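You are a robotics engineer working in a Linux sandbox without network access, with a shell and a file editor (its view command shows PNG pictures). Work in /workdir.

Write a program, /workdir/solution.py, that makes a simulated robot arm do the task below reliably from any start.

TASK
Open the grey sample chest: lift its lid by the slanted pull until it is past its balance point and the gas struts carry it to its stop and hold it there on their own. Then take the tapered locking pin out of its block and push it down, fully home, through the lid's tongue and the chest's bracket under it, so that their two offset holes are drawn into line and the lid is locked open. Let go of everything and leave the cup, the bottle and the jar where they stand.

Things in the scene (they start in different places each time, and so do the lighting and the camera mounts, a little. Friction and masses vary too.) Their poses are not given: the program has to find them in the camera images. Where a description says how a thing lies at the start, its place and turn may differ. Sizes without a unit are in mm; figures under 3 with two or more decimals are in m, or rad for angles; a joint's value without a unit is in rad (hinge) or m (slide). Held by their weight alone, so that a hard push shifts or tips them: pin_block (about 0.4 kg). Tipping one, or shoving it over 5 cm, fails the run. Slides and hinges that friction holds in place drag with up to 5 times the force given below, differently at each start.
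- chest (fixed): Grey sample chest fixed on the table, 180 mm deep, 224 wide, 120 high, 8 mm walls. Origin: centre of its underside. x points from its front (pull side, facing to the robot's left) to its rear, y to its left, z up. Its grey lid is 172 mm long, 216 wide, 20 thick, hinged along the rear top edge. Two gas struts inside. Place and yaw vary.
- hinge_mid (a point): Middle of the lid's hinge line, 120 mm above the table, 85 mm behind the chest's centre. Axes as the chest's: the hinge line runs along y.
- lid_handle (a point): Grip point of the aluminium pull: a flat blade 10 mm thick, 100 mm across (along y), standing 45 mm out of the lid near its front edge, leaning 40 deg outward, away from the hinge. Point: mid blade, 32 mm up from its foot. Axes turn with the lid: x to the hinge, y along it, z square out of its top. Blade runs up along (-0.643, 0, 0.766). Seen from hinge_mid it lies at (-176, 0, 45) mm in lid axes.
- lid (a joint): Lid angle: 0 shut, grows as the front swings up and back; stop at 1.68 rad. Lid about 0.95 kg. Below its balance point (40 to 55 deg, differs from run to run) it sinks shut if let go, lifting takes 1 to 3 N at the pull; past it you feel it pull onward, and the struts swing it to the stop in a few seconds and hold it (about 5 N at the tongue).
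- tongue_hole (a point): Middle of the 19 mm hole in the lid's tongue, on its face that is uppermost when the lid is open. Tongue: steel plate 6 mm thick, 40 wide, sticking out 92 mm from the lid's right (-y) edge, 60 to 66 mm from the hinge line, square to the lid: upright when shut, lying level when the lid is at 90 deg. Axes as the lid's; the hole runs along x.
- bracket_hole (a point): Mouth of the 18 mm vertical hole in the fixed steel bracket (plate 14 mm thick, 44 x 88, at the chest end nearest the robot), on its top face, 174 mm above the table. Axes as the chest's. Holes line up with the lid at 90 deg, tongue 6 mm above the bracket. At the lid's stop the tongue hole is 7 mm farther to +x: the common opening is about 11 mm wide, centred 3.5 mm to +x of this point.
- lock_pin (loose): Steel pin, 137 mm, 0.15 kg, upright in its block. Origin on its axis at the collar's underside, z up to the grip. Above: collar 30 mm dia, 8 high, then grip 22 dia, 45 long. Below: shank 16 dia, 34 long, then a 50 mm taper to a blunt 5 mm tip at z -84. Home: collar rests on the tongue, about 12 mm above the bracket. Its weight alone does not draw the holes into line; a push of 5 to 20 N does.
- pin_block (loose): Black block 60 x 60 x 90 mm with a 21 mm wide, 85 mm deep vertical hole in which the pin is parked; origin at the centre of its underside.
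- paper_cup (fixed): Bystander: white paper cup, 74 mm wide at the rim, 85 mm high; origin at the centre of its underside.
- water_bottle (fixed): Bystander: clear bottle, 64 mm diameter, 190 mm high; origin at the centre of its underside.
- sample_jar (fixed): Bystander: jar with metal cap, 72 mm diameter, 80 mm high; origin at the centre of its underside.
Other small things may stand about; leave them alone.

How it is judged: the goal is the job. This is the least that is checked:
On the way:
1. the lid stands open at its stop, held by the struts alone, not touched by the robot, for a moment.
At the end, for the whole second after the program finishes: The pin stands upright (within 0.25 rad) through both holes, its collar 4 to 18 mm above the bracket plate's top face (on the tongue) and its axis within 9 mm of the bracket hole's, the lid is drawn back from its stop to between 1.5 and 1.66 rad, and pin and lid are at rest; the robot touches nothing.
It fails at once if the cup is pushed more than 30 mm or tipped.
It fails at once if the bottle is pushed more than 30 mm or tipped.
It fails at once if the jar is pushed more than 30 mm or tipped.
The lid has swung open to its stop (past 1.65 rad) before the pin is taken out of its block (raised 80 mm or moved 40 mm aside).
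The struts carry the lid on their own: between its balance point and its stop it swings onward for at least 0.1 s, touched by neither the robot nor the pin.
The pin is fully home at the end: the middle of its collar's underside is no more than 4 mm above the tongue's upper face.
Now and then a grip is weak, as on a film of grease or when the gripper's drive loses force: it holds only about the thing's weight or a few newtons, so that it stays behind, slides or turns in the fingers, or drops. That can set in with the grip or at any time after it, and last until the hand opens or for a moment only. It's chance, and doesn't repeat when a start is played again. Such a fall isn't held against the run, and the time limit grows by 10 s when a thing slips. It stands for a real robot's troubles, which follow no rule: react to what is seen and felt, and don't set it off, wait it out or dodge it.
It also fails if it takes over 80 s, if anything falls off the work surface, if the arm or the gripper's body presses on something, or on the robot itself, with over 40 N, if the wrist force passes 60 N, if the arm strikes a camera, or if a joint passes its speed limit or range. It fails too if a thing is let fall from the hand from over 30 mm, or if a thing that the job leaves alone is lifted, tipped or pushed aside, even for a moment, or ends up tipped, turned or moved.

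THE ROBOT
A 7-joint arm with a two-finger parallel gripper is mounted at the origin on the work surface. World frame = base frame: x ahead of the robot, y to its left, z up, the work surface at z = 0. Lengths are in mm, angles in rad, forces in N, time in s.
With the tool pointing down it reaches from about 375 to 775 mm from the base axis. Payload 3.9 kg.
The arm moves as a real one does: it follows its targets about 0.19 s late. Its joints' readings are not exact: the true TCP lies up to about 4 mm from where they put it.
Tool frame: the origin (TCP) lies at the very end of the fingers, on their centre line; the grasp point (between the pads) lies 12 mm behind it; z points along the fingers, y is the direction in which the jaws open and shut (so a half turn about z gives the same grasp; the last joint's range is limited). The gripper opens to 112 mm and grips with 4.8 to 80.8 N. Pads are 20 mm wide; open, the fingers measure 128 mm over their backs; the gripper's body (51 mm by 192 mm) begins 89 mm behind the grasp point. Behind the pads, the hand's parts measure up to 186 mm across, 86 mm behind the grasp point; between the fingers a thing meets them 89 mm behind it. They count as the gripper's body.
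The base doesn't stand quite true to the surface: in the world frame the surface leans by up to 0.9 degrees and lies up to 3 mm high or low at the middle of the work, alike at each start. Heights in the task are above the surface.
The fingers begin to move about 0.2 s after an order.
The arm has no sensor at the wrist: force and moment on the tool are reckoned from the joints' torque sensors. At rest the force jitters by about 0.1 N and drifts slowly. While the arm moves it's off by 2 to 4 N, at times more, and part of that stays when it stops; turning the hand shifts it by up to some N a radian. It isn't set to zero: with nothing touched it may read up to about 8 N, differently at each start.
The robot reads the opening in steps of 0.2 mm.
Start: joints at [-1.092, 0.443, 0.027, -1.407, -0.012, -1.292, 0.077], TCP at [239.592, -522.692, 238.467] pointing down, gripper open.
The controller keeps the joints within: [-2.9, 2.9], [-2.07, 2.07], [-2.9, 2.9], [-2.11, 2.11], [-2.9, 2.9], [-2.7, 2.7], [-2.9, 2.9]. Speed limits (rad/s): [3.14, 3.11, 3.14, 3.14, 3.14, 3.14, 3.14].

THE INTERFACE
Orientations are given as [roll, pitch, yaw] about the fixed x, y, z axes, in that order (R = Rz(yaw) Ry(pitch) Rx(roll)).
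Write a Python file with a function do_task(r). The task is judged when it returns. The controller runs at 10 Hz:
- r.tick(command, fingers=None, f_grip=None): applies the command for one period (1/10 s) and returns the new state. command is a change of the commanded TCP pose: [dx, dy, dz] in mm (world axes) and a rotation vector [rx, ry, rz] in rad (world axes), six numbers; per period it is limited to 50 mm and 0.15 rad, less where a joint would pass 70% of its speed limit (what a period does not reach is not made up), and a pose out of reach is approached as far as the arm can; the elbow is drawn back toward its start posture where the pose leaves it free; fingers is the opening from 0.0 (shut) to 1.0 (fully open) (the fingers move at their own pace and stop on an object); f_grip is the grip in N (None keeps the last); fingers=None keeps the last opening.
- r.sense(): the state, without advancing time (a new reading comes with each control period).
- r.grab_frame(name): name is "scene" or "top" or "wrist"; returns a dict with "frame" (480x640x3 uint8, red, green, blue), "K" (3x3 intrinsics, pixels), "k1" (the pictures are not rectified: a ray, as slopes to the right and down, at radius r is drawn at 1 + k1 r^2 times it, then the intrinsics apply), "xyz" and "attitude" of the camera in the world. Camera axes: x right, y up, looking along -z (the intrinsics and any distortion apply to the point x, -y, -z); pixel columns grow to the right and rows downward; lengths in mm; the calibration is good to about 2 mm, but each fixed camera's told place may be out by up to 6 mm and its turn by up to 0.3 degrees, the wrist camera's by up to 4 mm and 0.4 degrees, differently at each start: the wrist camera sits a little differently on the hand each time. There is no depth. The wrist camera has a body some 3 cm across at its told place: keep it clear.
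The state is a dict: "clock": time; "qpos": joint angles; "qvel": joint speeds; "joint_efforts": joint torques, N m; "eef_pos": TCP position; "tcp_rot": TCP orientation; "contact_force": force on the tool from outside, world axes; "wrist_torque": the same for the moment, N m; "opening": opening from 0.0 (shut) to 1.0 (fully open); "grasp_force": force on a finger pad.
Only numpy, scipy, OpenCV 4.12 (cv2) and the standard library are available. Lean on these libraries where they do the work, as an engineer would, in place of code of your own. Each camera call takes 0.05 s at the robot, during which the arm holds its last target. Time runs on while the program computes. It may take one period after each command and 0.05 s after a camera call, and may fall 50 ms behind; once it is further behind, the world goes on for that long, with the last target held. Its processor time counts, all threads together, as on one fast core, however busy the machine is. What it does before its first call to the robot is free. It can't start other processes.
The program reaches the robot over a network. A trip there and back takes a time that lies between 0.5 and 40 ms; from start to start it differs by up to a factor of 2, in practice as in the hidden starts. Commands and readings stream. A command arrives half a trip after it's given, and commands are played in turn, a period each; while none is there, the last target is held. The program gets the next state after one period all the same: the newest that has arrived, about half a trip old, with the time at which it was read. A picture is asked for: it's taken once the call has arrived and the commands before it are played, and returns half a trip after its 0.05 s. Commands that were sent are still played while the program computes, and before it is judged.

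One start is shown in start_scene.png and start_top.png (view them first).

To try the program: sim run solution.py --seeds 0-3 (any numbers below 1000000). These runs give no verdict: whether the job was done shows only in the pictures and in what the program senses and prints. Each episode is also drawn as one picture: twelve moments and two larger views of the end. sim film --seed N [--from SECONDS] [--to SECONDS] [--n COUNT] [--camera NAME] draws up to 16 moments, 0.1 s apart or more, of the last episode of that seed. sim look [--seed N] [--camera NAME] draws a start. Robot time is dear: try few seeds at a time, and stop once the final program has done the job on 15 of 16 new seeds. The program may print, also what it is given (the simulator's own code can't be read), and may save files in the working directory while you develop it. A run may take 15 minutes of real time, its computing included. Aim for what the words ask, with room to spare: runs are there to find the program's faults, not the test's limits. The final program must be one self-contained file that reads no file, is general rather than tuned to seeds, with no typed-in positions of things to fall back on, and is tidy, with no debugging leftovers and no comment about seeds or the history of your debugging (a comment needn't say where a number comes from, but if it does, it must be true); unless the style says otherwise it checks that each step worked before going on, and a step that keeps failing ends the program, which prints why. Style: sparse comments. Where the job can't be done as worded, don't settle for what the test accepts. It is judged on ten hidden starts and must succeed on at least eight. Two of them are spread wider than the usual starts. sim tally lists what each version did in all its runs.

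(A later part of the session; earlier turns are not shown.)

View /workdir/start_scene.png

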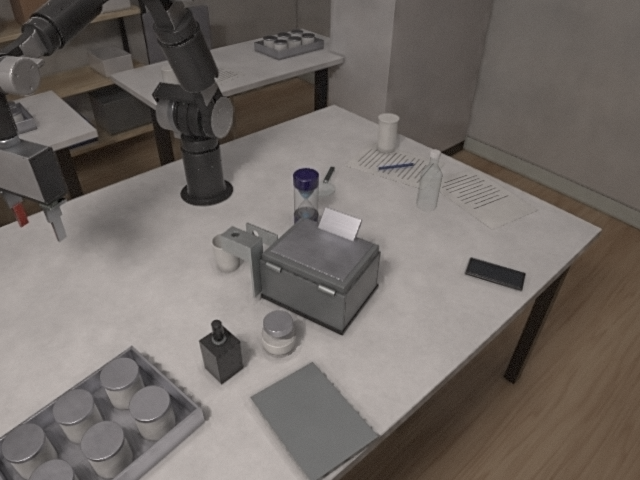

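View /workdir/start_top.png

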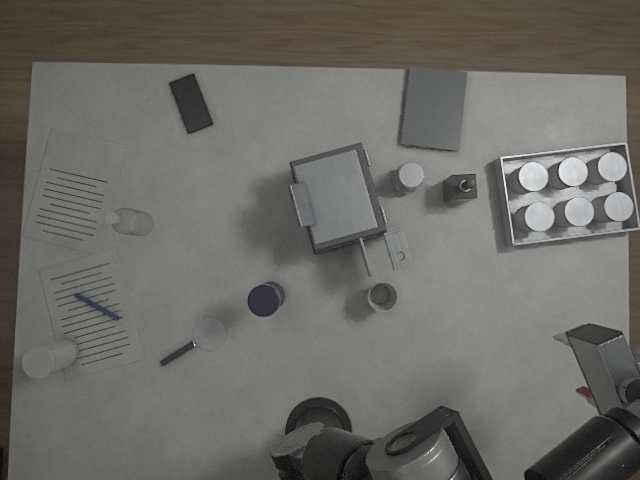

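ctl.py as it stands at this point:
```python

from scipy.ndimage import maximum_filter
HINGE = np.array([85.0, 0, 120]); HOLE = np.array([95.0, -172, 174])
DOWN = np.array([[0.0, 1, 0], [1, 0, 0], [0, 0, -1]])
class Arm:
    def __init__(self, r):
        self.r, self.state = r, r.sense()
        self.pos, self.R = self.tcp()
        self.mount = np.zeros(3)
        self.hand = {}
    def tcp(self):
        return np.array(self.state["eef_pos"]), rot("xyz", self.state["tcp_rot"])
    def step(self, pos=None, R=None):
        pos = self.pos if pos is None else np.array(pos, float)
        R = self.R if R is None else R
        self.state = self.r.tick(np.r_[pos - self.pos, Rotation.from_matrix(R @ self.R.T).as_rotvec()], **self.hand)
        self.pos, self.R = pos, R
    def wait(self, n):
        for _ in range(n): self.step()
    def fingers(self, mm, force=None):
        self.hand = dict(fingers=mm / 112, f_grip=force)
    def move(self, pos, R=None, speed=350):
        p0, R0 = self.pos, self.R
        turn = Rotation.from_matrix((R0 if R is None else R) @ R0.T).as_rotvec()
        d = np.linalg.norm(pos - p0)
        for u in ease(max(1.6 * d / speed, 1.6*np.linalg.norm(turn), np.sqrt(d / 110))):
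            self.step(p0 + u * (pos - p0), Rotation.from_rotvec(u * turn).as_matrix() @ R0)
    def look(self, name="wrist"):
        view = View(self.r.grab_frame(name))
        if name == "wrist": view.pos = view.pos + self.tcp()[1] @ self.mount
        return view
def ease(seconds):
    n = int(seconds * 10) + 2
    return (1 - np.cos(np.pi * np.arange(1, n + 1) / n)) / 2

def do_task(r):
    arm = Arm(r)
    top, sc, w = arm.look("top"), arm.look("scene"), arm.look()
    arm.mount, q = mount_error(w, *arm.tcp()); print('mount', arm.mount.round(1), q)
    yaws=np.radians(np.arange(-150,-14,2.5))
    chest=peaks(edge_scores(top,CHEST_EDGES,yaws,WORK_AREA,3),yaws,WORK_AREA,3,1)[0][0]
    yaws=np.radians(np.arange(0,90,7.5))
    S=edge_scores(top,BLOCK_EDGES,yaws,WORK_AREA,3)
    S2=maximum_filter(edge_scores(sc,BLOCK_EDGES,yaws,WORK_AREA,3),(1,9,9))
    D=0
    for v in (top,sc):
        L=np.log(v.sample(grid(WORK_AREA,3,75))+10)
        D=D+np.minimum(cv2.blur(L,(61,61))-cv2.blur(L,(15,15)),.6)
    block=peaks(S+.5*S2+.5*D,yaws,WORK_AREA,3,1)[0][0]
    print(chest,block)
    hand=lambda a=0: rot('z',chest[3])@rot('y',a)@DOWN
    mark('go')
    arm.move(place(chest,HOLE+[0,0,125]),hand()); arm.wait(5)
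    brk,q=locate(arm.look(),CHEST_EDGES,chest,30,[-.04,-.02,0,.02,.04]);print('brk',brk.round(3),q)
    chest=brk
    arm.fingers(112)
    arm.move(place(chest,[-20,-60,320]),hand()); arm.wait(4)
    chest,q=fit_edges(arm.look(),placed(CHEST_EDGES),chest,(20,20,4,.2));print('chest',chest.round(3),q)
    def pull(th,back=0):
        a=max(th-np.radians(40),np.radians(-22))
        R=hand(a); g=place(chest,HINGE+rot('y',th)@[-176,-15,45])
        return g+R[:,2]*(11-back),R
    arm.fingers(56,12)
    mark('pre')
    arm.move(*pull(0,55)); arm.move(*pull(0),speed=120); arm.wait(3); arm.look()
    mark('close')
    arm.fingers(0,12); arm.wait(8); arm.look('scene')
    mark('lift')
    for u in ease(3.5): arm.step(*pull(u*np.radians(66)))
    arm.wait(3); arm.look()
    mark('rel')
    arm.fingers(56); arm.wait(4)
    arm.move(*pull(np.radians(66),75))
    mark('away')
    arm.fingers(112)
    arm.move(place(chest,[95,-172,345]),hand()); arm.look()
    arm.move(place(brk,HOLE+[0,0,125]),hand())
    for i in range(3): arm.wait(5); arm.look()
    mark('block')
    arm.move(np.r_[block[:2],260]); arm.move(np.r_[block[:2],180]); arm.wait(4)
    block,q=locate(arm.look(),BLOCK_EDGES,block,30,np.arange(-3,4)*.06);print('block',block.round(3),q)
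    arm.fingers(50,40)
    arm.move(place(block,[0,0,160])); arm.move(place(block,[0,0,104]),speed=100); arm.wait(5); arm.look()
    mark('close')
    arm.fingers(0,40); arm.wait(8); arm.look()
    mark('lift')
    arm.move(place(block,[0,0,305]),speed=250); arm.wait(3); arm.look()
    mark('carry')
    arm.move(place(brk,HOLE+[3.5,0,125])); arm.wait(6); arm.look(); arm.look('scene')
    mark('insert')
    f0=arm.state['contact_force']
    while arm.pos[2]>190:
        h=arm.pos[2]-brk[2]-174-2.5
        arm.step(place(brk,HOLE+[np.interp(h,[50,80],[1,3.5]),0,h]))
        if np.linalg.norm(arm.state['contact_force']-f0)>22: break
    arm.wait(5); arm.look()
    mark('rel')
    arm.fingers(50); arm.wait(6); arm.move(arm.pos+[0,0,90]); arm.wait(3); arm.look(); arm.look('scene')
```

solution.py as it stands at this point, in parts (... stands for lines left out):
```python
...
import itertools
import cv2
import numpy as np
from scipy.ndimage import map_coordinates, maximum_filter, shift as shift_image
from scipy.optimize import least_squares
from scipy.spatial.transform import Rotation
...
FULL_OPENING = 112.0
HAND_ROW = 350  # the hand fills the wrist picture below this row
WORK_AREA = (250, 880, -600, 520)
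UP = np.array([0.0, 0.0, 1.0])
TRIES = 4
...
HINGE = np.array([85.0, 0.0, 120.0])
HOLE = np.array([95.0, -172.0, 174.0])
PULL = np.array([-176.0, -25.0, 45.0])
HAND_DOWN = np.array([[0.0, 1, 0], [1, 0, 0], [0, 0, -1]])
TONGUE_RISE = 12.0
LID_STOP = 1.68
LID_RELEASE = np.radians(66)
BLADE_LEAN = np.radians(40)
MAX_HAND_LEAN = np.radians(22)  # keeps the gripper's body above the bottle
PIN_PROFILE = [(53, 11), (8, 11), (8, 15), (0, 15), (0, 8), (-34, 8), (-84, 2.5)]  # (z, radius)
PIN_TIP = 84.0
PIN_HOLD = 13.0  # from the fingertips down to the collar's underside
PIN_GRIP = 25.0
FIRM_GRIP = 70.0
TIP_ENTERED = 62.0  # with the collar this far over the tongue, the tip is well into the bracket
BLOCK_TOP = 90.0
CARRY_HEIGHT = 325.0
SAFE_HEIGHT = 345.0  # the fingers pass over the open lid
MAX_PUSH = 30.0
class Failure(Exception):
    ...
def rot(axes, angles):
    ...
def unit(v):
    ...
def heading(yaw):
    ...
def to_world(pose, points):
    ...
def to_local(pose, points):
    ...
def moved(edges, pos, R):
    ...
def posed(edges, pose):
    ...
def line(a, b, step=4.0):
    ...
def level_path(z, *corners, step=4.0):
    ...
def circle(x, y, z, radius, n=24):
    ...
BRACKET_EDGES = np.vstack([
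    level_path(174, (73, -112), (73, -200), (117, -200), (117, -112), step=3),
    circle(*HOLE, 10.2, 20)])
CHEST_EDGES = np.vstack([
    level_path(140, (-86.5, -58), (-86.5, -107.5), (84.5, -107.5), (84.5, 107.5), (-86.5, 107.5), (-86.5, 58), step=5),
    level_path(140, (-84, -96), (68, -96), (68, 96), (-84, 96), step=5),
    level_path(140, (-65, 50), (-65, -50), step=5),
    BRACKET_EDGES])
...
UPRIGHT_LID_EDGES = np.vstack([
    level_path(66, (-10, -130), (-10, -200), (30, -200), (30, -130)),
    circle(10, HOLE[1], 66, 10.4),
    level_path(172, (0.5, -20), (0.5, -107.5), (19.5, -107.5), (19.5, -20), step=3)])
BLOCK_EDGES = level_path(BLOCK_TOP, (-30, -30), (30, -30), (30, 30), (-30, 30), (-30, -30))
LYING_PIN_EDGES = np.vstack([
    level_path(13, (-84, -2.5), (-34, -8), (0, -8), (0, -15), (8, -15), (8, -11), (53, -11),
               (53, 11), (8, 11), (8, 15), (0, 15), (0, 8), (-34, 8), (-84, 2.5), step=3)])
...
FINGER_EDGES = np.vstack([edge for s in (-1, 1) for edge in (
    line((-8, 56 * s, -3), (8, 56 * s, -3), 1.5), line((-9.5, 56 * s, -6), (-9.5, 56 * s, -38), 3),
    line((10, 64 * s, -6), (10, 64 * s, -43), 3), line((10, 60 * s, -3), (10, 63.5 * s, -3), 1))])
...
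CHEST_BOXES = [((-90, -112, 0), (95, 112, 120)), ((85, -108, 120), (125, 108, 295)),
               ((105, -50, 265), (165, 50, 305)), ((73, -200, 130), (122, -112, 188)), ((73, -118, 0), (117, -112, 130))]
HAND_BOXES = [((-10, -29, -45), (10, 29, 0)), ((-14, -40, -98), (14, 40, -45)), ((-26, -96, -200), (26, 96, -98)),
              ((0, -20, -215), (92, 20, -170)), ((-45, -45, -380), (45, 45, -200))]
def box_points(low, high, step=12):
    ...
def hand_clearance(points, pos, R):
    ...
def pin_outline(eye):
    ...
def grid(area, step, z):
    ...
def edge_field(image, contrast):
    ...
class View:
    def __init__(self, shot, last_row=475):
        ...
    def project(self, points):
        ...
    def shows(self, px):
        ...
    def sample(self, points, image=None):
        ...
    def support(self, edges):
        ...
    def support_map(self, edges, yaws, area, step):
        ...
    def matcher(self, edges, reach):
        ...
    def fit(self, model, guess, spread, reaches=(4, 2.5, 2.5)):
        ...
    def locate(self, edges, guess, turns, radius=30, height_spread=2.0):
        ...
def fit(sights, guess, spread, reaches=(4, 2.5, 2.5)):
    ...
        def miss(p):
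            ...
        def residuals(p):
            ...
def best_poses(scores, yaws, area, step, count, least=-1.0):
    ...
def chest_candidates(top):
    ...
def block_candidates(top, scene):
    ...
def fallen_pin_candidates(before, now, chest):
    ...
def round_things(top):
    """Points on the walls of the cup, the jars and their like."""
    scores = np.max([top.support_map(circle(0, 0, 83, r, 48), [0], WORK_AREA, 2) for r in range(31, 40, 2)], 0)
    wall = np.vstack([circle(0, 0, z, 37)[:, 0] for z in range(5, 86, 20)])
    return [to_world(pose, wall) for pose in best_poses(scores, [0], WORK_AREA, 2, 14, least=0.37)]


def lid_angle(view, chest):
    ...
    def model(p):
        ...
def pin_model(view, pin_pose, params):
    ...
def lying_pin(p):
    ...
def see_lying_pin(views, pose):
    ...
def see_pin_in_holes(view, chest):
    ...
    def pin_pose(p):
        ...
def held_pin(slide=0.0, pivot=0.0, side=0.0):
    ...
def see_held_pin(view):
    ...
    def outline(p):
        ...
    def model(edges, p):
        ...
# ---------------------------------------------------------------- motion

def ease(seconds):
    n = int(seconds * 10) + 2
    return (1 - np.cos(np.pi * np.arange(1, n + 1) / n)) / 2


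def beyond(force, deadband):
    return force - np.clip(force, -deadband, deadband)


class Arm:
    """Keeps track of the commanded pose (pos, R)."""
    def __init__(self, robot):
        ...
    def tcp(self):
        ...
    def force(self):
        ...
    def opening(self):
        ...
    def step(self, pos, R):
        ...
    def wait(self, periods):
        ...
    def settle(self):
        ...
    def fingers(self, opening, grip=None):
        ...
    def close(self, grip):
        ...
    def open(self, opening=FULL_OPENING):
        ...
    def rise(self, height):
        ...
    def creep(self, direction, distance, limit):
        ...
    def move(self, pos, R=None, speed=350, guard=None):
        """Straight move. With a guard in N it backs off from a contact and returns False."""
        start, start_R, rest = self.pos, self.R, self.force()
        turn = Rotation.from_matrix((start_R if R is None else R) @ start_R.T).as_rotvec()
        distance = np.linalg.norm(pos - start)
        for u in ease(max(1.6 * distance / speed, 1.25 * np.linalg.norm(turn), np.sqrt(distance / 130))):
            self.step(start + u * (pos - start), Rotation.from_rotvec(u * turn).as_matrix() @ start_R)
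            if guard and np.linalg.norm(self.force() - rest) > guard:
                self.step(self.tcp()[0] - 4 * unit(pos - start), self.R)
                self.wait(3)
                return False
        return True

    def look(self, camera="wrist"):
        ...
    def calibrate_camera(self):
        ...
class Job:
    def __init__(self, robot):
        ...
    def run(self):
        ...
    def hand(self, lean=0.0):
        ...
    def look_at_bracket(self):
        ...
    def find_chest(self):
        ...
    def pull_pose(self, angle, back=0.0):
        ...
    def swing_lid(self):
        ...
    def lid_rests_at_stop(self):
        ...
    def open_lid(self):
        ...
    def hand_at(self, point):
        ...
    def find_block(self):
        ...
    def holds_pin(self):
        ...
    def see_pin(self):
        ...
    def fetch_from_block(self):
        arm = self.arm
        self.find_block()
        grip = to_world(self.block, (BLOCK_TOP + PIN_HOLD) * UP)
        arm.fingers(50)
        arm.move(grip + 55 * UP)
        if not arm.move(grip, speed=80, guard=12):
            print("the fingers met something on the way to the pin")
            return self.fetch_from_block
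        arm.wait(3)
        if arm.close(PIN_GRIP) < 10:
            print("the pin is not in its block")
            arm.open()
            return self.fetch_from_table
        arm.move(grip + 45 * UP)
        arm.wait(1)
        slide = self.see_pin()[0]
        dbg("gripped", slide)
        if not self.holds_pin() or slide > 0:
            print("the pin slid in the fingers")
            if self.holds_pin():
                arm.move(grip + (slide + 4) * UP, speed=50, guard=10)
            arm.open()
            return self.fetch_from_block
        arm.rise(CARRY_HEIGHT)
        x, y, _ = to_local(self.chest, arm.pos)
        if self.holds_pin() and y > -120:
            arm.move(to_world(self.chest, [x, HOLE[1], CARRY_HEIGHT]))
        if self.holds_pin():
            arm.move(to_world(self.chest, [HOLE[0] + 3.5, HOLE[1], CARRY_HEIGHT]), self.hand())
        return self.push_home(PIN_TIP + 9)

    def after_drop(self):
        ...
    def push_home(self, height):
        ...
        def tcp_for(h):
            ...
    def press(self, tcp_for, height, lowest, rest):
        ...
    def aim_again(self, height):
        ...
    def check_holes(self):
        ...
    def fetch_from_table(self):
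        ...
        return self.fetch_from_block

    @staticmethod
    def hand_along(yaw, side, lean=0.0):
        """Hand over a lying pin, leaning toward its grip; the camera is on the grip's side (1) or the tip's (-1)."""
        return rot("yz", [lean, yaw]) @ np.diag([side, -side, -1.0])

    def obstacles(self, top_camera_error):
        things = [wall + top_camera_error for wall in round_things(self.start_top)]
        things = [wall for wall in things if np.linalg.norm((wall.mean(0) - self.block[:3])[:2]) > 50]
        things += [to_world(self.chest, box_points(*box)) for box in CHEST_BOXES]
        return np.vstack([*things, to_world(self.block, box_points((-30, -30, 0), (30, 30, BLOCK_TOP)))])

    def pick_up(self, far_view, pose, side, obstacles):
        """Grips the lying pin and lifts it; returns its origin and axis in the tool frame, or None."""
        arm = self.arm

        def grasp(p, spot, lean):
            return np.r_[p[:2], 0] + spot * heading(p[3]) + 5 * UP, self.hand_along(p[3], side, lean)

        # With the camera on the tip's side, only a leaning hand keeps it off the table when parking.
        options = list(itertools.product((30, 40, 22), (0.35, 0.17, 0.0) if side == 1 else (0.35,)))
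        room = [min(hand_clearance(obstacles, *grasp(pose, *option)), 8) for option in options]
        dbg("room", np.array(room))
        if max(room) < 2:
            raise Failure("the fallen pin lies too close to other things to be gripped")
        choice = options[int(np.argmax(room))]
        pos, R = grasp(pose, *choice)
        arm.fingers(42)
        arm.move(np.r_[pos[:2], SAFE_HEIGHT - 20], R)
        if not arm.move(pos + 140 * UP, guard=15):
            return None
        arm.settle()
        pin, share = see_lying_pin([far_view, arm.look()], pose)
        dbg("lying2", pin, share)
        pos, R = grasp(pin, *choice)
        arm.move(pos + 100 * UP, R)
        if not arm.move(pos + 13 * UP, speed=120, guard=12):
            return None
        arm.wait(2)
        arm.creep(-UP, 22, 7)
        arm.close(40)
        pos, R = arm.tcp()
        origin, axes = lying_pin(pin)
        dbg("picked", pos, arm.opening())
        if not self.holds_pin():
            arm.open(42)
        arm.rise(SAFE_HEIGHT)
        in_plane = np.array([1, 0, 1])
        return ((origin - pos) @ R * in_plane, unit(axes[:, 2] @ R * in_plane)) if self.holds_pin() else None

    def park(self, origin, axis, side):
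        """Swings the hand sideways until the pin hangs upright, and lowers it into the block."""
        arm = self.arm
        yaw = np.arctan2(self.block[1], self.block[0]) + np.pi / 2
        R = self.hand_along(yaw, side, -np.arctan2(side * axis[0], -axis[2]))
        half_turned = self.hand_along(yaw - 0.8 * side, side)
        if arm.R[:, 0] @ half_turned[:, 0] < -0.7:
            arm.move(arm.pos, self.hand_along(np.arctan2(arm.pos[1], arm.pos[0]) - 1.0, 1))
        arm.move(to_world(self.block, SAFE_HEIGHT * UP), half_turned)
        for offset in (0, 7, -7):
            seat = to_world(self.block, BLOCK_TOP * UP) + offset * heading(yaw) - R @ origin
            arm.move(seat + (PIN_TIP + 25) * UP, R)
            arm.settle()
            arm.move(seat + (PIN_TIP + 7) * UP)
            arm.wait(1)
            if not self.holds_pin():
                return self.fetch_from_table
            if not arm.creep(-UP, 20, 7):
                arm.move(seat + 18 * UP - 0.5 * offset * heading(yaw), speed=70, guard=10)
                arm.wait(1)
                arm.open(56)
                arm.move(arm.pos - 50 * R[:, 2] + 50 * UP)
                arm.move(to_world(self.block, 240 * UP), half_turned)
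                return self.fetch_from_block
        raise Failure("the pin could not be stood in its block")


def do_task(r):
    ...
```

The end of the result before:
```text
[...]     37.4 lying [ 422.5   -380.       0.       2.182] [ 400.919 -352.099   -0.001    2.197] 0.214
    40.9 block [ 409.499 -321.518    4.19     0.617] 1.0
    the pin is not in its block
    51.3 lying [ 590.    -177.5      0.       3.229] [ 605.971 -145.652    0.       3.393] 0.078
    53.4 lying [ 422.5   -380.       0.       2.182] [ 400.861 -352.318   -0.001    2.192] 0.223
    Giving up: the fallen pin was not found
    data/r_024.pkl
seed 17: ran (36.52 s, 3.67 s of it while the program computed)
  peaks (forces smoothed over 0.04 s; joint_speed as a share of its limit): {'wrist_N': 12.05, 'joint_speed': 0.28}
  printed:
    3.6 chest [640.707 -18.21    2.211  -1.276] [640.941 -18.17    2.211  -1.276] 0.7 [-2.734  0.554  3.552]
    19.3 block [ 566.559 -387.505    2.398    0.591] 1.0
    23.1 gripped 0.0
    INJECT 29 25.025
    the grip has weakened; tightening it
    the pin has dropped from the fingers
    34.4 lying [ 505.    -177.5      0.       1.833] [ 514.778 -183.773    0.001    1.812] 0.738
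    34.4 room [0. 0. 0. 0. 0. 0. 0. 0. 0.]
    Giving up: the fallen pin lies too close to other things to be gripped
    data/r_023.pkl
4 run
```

```bash
cd /workdir; sim film --seed 14 --from 30 --to 38.1 --n 12;  python3 -c "
import pickle,cv2,numpy as np
R=[]
for n in (24,23,25):
  F,L,M=pickle.load(open('data/r_%03d.pkl'%n,'rb'))
  i=[k for k,f in enumerate(F) if f['name']=='top'][1]
  R.append(np.vstack([F[k]['frame'][...,::-1] for k in (i,i+1)]))
cv2.imwrite('b.png',np.hstack(R))"
```

View /workdir/pics/part_2_14.png

View /workdir/b.png

```text
picture: /workdir/pics/part_2_14.png
```

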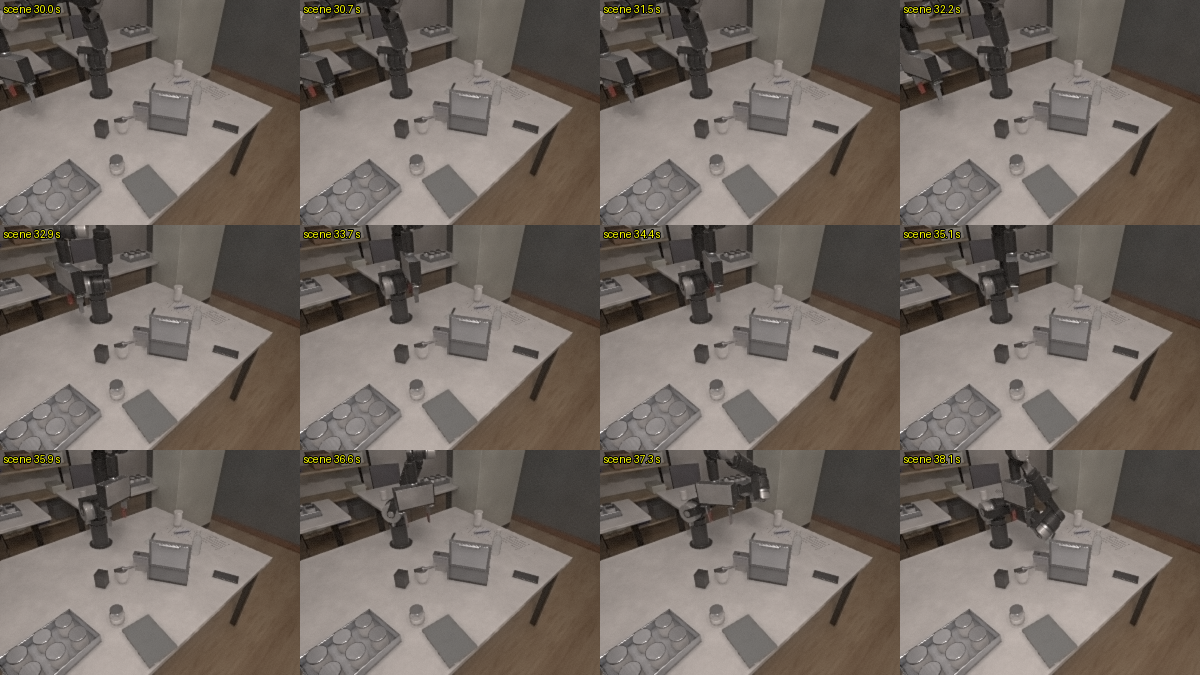

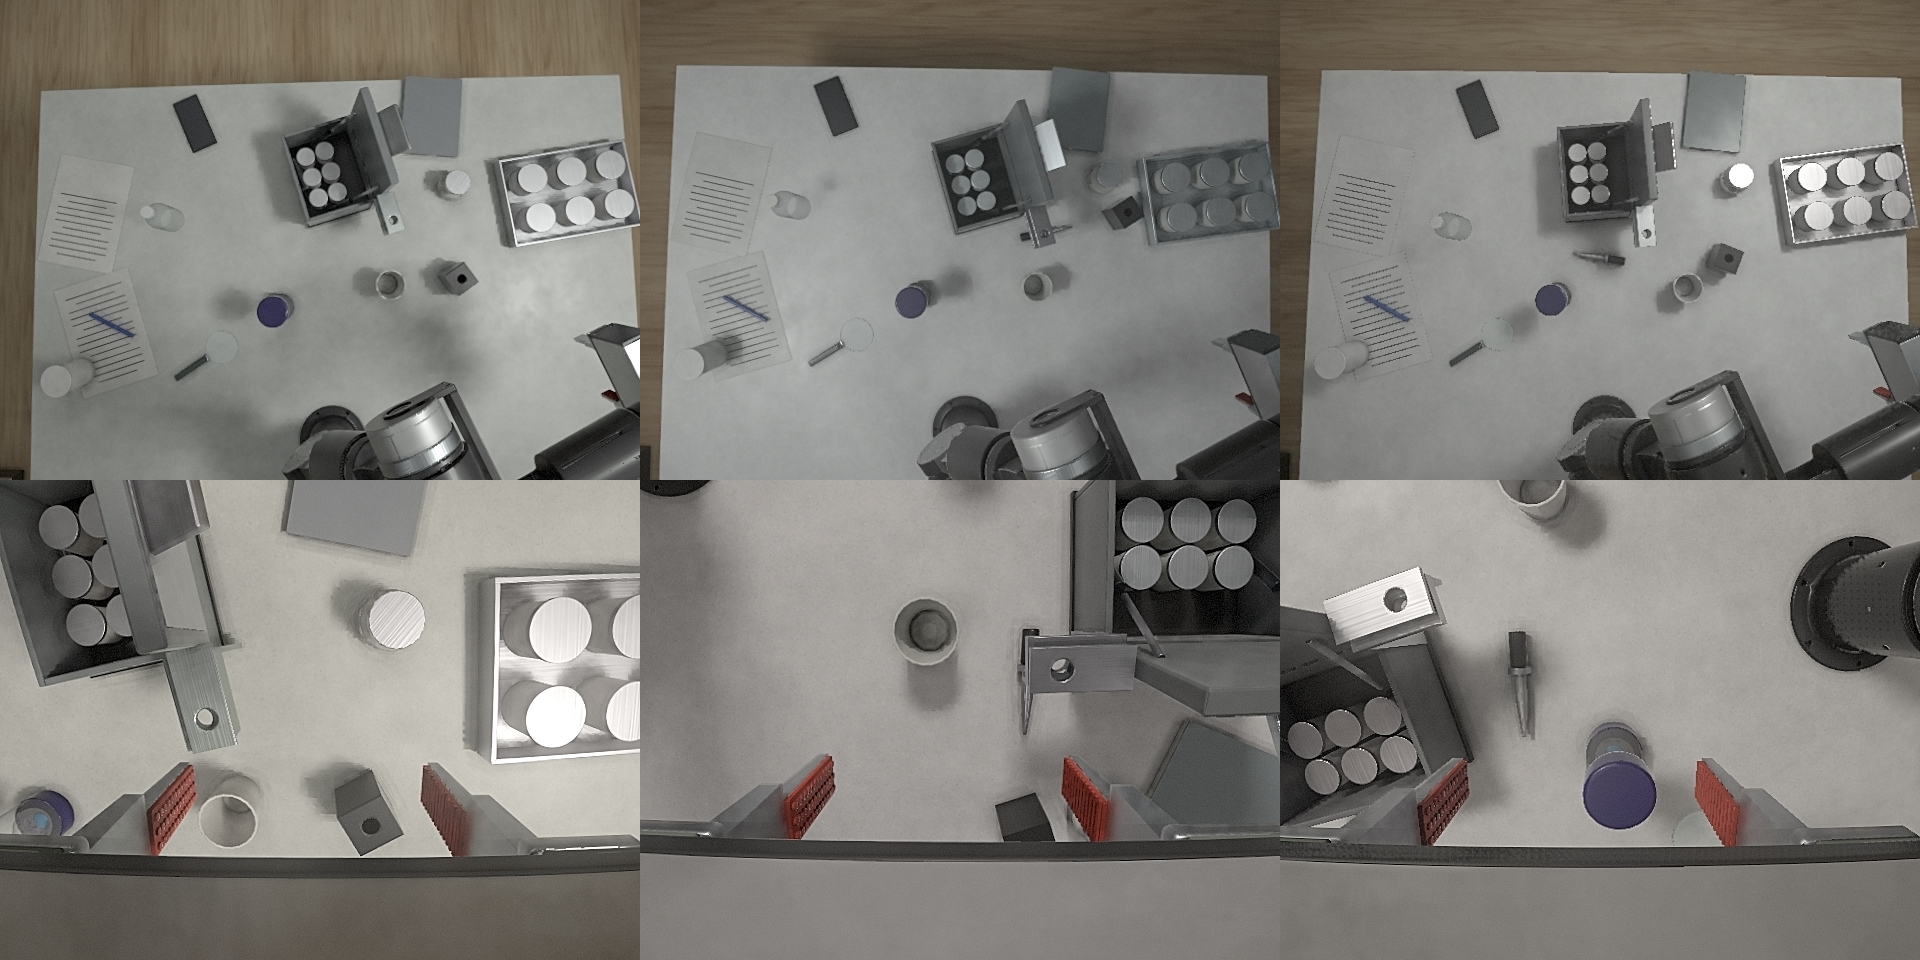

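```bash
cd /workdir; python3 - <<'E'
s=open('solution.py').read()
def rep(a,b,n=1):
    global s
    assert s.count(a)==n,(s.count(a),a); s=s.replace(a,b)
rep('''def beyond(''','''def twist(pos, R):
    """Turn of a downward hand away from the arm's plane, which the last joint has to make."""
    return np.angle(complex(*R[:2, 0]) / complex(*pos[:2]))


def beyond(''')
rep('''        start, start_R, rest = self.pos, self.R, self.force()
        turn = Rotation.from_matrix((start_R if R is None else R) @ start_R.T).as_rotvec()
''','''        R = self.R if R is None else R
        first, last = twist(self.pos, self.R), twist(pos, R)
        if abs(last - first) > 2.6 and max(self.R[2, 2], R[2, 2]) < -0.9:
            # The shorter way round could run the last joint into its limit.
            middle = (self.pos + pos) / 2
            self.move(middle, rot("xz", [np.pi, np.arctan2(middle[1], middle[0]) + (first + last) / 2]), speed)
        start, start_R, rest = self.pos, self.R, self.force()
        turn = Rotation.from_matrix(R @ start_R.T).as_rotvec()
''')
rep('''        if arm.R[:, 0] @ half_turned[:, 0] < -0.7:
            arm.move(arm.pos, self.hand_along(np.arctan2(arm.pos[1], arm.pos[0]) - 1.0, 1))
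''','')
rep('''    """Points on the walls of the cup, the jars and their like."""''','''    """Poses of the cup, the jars and their like."""''')
rep('''    wall = np.vstack([circle(0, 0, z, 37)[:, 0] for z in range(5, 86, 20)])
    return [to_world(pose, wall) for pose in best_poses(scores, [0], WORK_AREA, 2, 14, least=0.37)]''','''    return best_poses(scores, [0], WORK_AREA, 2, 14, least=0.37)''')
i=s.index('    def obstacles');j=s.index('    def pick_up')
s=s[:i]+'''    def obstacles(self, top_camera_error):
        """Points on the surfaces that the hand has to keep clear of."""
        points = [to_world(self.chest, box_points(*box)) for box in CHEST_BOXES]
        points.append(to_world(self.block, box_points((-30, -30, 0), (30, 30, BLOCK_TOP))))
        for pose in round_things(self.start_top):
            centre = pose[:3] + top_camera_error
            if np.linalg.norm((centre - self.block[:3])[:2]) > 50:
                # Those on the pull's side may be as tall as the bottle.
                height = 190 if to_local(self.chest, centre)[0] < 40 else 85
                points += [circle(*centre[:2], z, 37)[:, 0] for z in np.arange(height, 0, -20)]
        return np.vstack(points)

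'''+s[j:]
rep('''        if not self.holds_pin() or slide > 0:
            print("the pin slid in the fingers")
            if self.holds_pin():
                arm.move(grip + (slide + 4) * UP, speed=50, guard=10)''','''        if not self.holds_pin() or slide > 0 or arm.state["grasp_force"] < 0.5 * PIN_GRIP:
            print("the grip on the pin is weak; taking it again")
            if self.holds_pin():
                arm.move(grip + (slide + 10) * UP, speed=50, guard=10)''')
open('solution.py','w').write(s)
E
cat > hack2.py <<'E'

# staged faults: pull let go at 25 deg, aim off by 7 mm, pin let go with its tip in the holes
_t1=_Rec.tick; _J=dict(a=0,b=0)
def _tick2(s,c,**k):
    if MODE==0 and k.get('f_grip')==8 and s.st['eef_pos'][2]>215 and _J['a']<5:
        _J['a']+=1; k=dict(k,fingers=.7)
        if _J['a']==1: print('INJECT lid')
    if MODE==1 and k.get('f_grip',0) in(PIN_GRIP,FIRM_GRIP) and _J.get('push') and s.st['eef_pos'][2]<272 and _J['b']<4:
        _J['b']+=1; k=dict(k,fingers=.35)
        if _J['b']==1: print('INJECT pin')
    return _t1(s,c,**k)
_Rec.tick=_tick2
_ph=Job.push_home
def _ph2(self,h):
    if MODE==0 and not _J.get('push'): self.aim=AIM
    _J['push']=1
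    return _ph(self,h)
Job.push_home=_ph2
_run=Job.run
def _run2(self):
    _run(self)
    for i in range(4):
        self.arm.wait(8); v=self.arm.look(); dbg('watch',lid_angle(v,self.chest))
Job.run=_run2
E
(cat solution.py rec.py hack2.py; echo "MODE=0;AIM=6") > dev.py; sim run dev.py --seeds 18 | grep -v -e drawn -e ' raw '; (cat solution.py rec.py hack2.py; echo "MODE=0;AIM=-7") > dev.py; sim run dev.py --seeds 19 | grep -v -e drawn -e ' raw '; (cat solution.py rec.py hack2.py; echo "MODE=1") > dev.py; sim run dev.py --seeds 28-29 | grep -v -e drawn -e ' raw '
```

```text
seed 18: ran (51.03 s, 1.93 s of it while the program computed)
  peaks (forces smoothed over 0.04 s; joint_speed as a share of its limit): {'wrist_N': 31.92, 'joint_speed': 0.19}
  printed:
    4.6 chest [694.839  99.525   0.321  -1.445] [694.741  99.347   0.321  -1.445] 0.789 [ 1.74  -0.551  3.776]
    INJECT lid
    16.3 lid 1.668
    16.8 lid 1.68
    17.2 lid 1.68
    20.6 block [ 565.508 -326.437    2.09     0.064] 1.0
    24.2 gripped 0.0
    27.3 hold [0.    0.    0.242] 21.311
    30.6 give [0. 0. 0.]
    30.6 push 72.25 True
    the tip missed the opening
    31.4 hold [0.    0.    0.163] 21.311
    34.4 give [0. 0. 0.]
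    34.4 push 71.591 True
    the tip missed the opening
    35.2 hold [0.    0.    0.231] 21.311
    43.8 give [-0.167  0.216  0.   ]
    43.8 push -0.043 True
    46.0 standing [-4.243  0.08  -0.007  1.583  0.24 ] 0.376 0.75
    46.0 final 1.623
    The lid is locked open.
    47.0 watch 1.634
    47.9 watch 1.635
    48.8 watch 1.634
    49.6 watch 1.635
    data/r_026.pkl
1 run
seed 19: ran (46.18 s, 1.48 s of it while the program computed)
  peaks (forces smoothed over 0.04 s; joint_speed as a share of its limit): {'wrist_N': 29.54, 'joint_speed': 0.19}
  printed:
    4.8 chest [647.902 142.199  -1.644  -1.467] [648.037 142.111  -1.644  -1.467] 0.655 [0.212 2.124 0.808]
    INJECT lid
    16.2 lid 1.683
    16.7 lid 1.685
    20.2 block [ 522.651 -317.125    2.196    1.37 ] 1.0
    23.8 gripped 0.0
    27.1 hold [0. 0. 0.] 21.311
    29.4 give [0. 0. 0.]
    29.4 push 85.533 True
    the tip missed the opening
    30.2 hold [0. 0. 0.] 21.311
    38.8 give [ 0.051 -0.77   0.   ]
    38.8 push 1.882 True
    41.1 standing [-1.776  0.122  0.018  1.058 -0.82 ] 0.621 0.886
    41.1 final 1.639
    The lid is locked open.
    42.2 watch 1.639
    43.0 watch 1.639
    43.9 watch 1.639
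    44.8 watch 1.639
    data/r_027.pkl
1 run
seed 28: ran (47.51 s, 1.21 s of it while the program computed)
  peaks (forces smoothed over 0.04 s; joint_speed as a share of its limit): {'wrist_N': 28.84, 'joint_speed': 0.29}
  printed:
    3.9 chest [666.194  59.361  -0.061  -1.476] [666.229  59.322  -0.061  -1.476] 0.759 [-2.429  1.589 -0.431]
    15.4 lid 1.677
    15.8 lid 1.678
    19.6 block [ 562.502 -243.119    0.94     0.554] 1.0
    23.3 gripped 0.0
    26.9 hold [0.    0.    0.112] 21.311
    INJECT pin
    the grip has weakened; tightening it
    30.0 give [0. 0. 0.]
    the pin has dropped from the fingers
    31.7 standing [28.456  0.421 -0.049  2.693 -1.145] 0.628 0.79
    31.7 final 1.676
    the pin is in the holes but not home
    35.0 hold [ 0.     0.    -0.141] 21.548
    40.2 give [-0.557  2.52   0.   ]
    40.2 push -3.112 True
    42.5 standing [-3.715  0.086 -0.005  0.277  0.103] 0.541 0.904
    42.5 final 1.63
    The lid is locked open.
    43.5 watch 1.63
    44.4 watch 1.63
    45.3 watch 1.63
    46.1 watch 1.63
    data/r_028.pkl
seed 29: ran (46.33 s, 2.0 s of it while the program computed)
  peaks (forces smoothed over 0.04 s; joint_speed as a share of its limit): {'wrist_N': 25.98, 'joint_speed': 0.26}
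  printed:
    4.0 chest [642.946 -11.99    1.184  -1.325] [643.085 -11.962   1.184  -1.325] 0.716 [ 1.647 -0.471  2.73 ]
    15.6 lid 1.69
    16.1 lid 1.686
    19.4 block [ 417.036 -405.17     3.31     1.377] 1.0
    23.0 gripped 0.0
    26.2 hold [0.    0.    0.347] 21.311
    INJECT pin
    the grip has weakened; tightening it
    29.5 give [0.    0.002 0.   ]
    the pin has dropped from the fingers
    31.2 standing [33.27   0.405 -0.011  2.005 -0.656] 0.635 0.838
    31.2 final 1.686
    the pin is in the holes but not home
    34.4 hold [0.    0.    0.168] 21.548
    39.2 give [0.   0.28 0.  ]
    39.2 push -37.099 True
    41.3 standing [-2.34   0.159  0.007 -0.157 -0.989] 0.488 0.808
    41.3 final 1.643
    The lid is locked open.
    42.4 watch 1.643
    43.2 watch 1.643
    44.1 watch 1.644
    45.0 watch 1.634
    data/r_029.pkl
2 run
```

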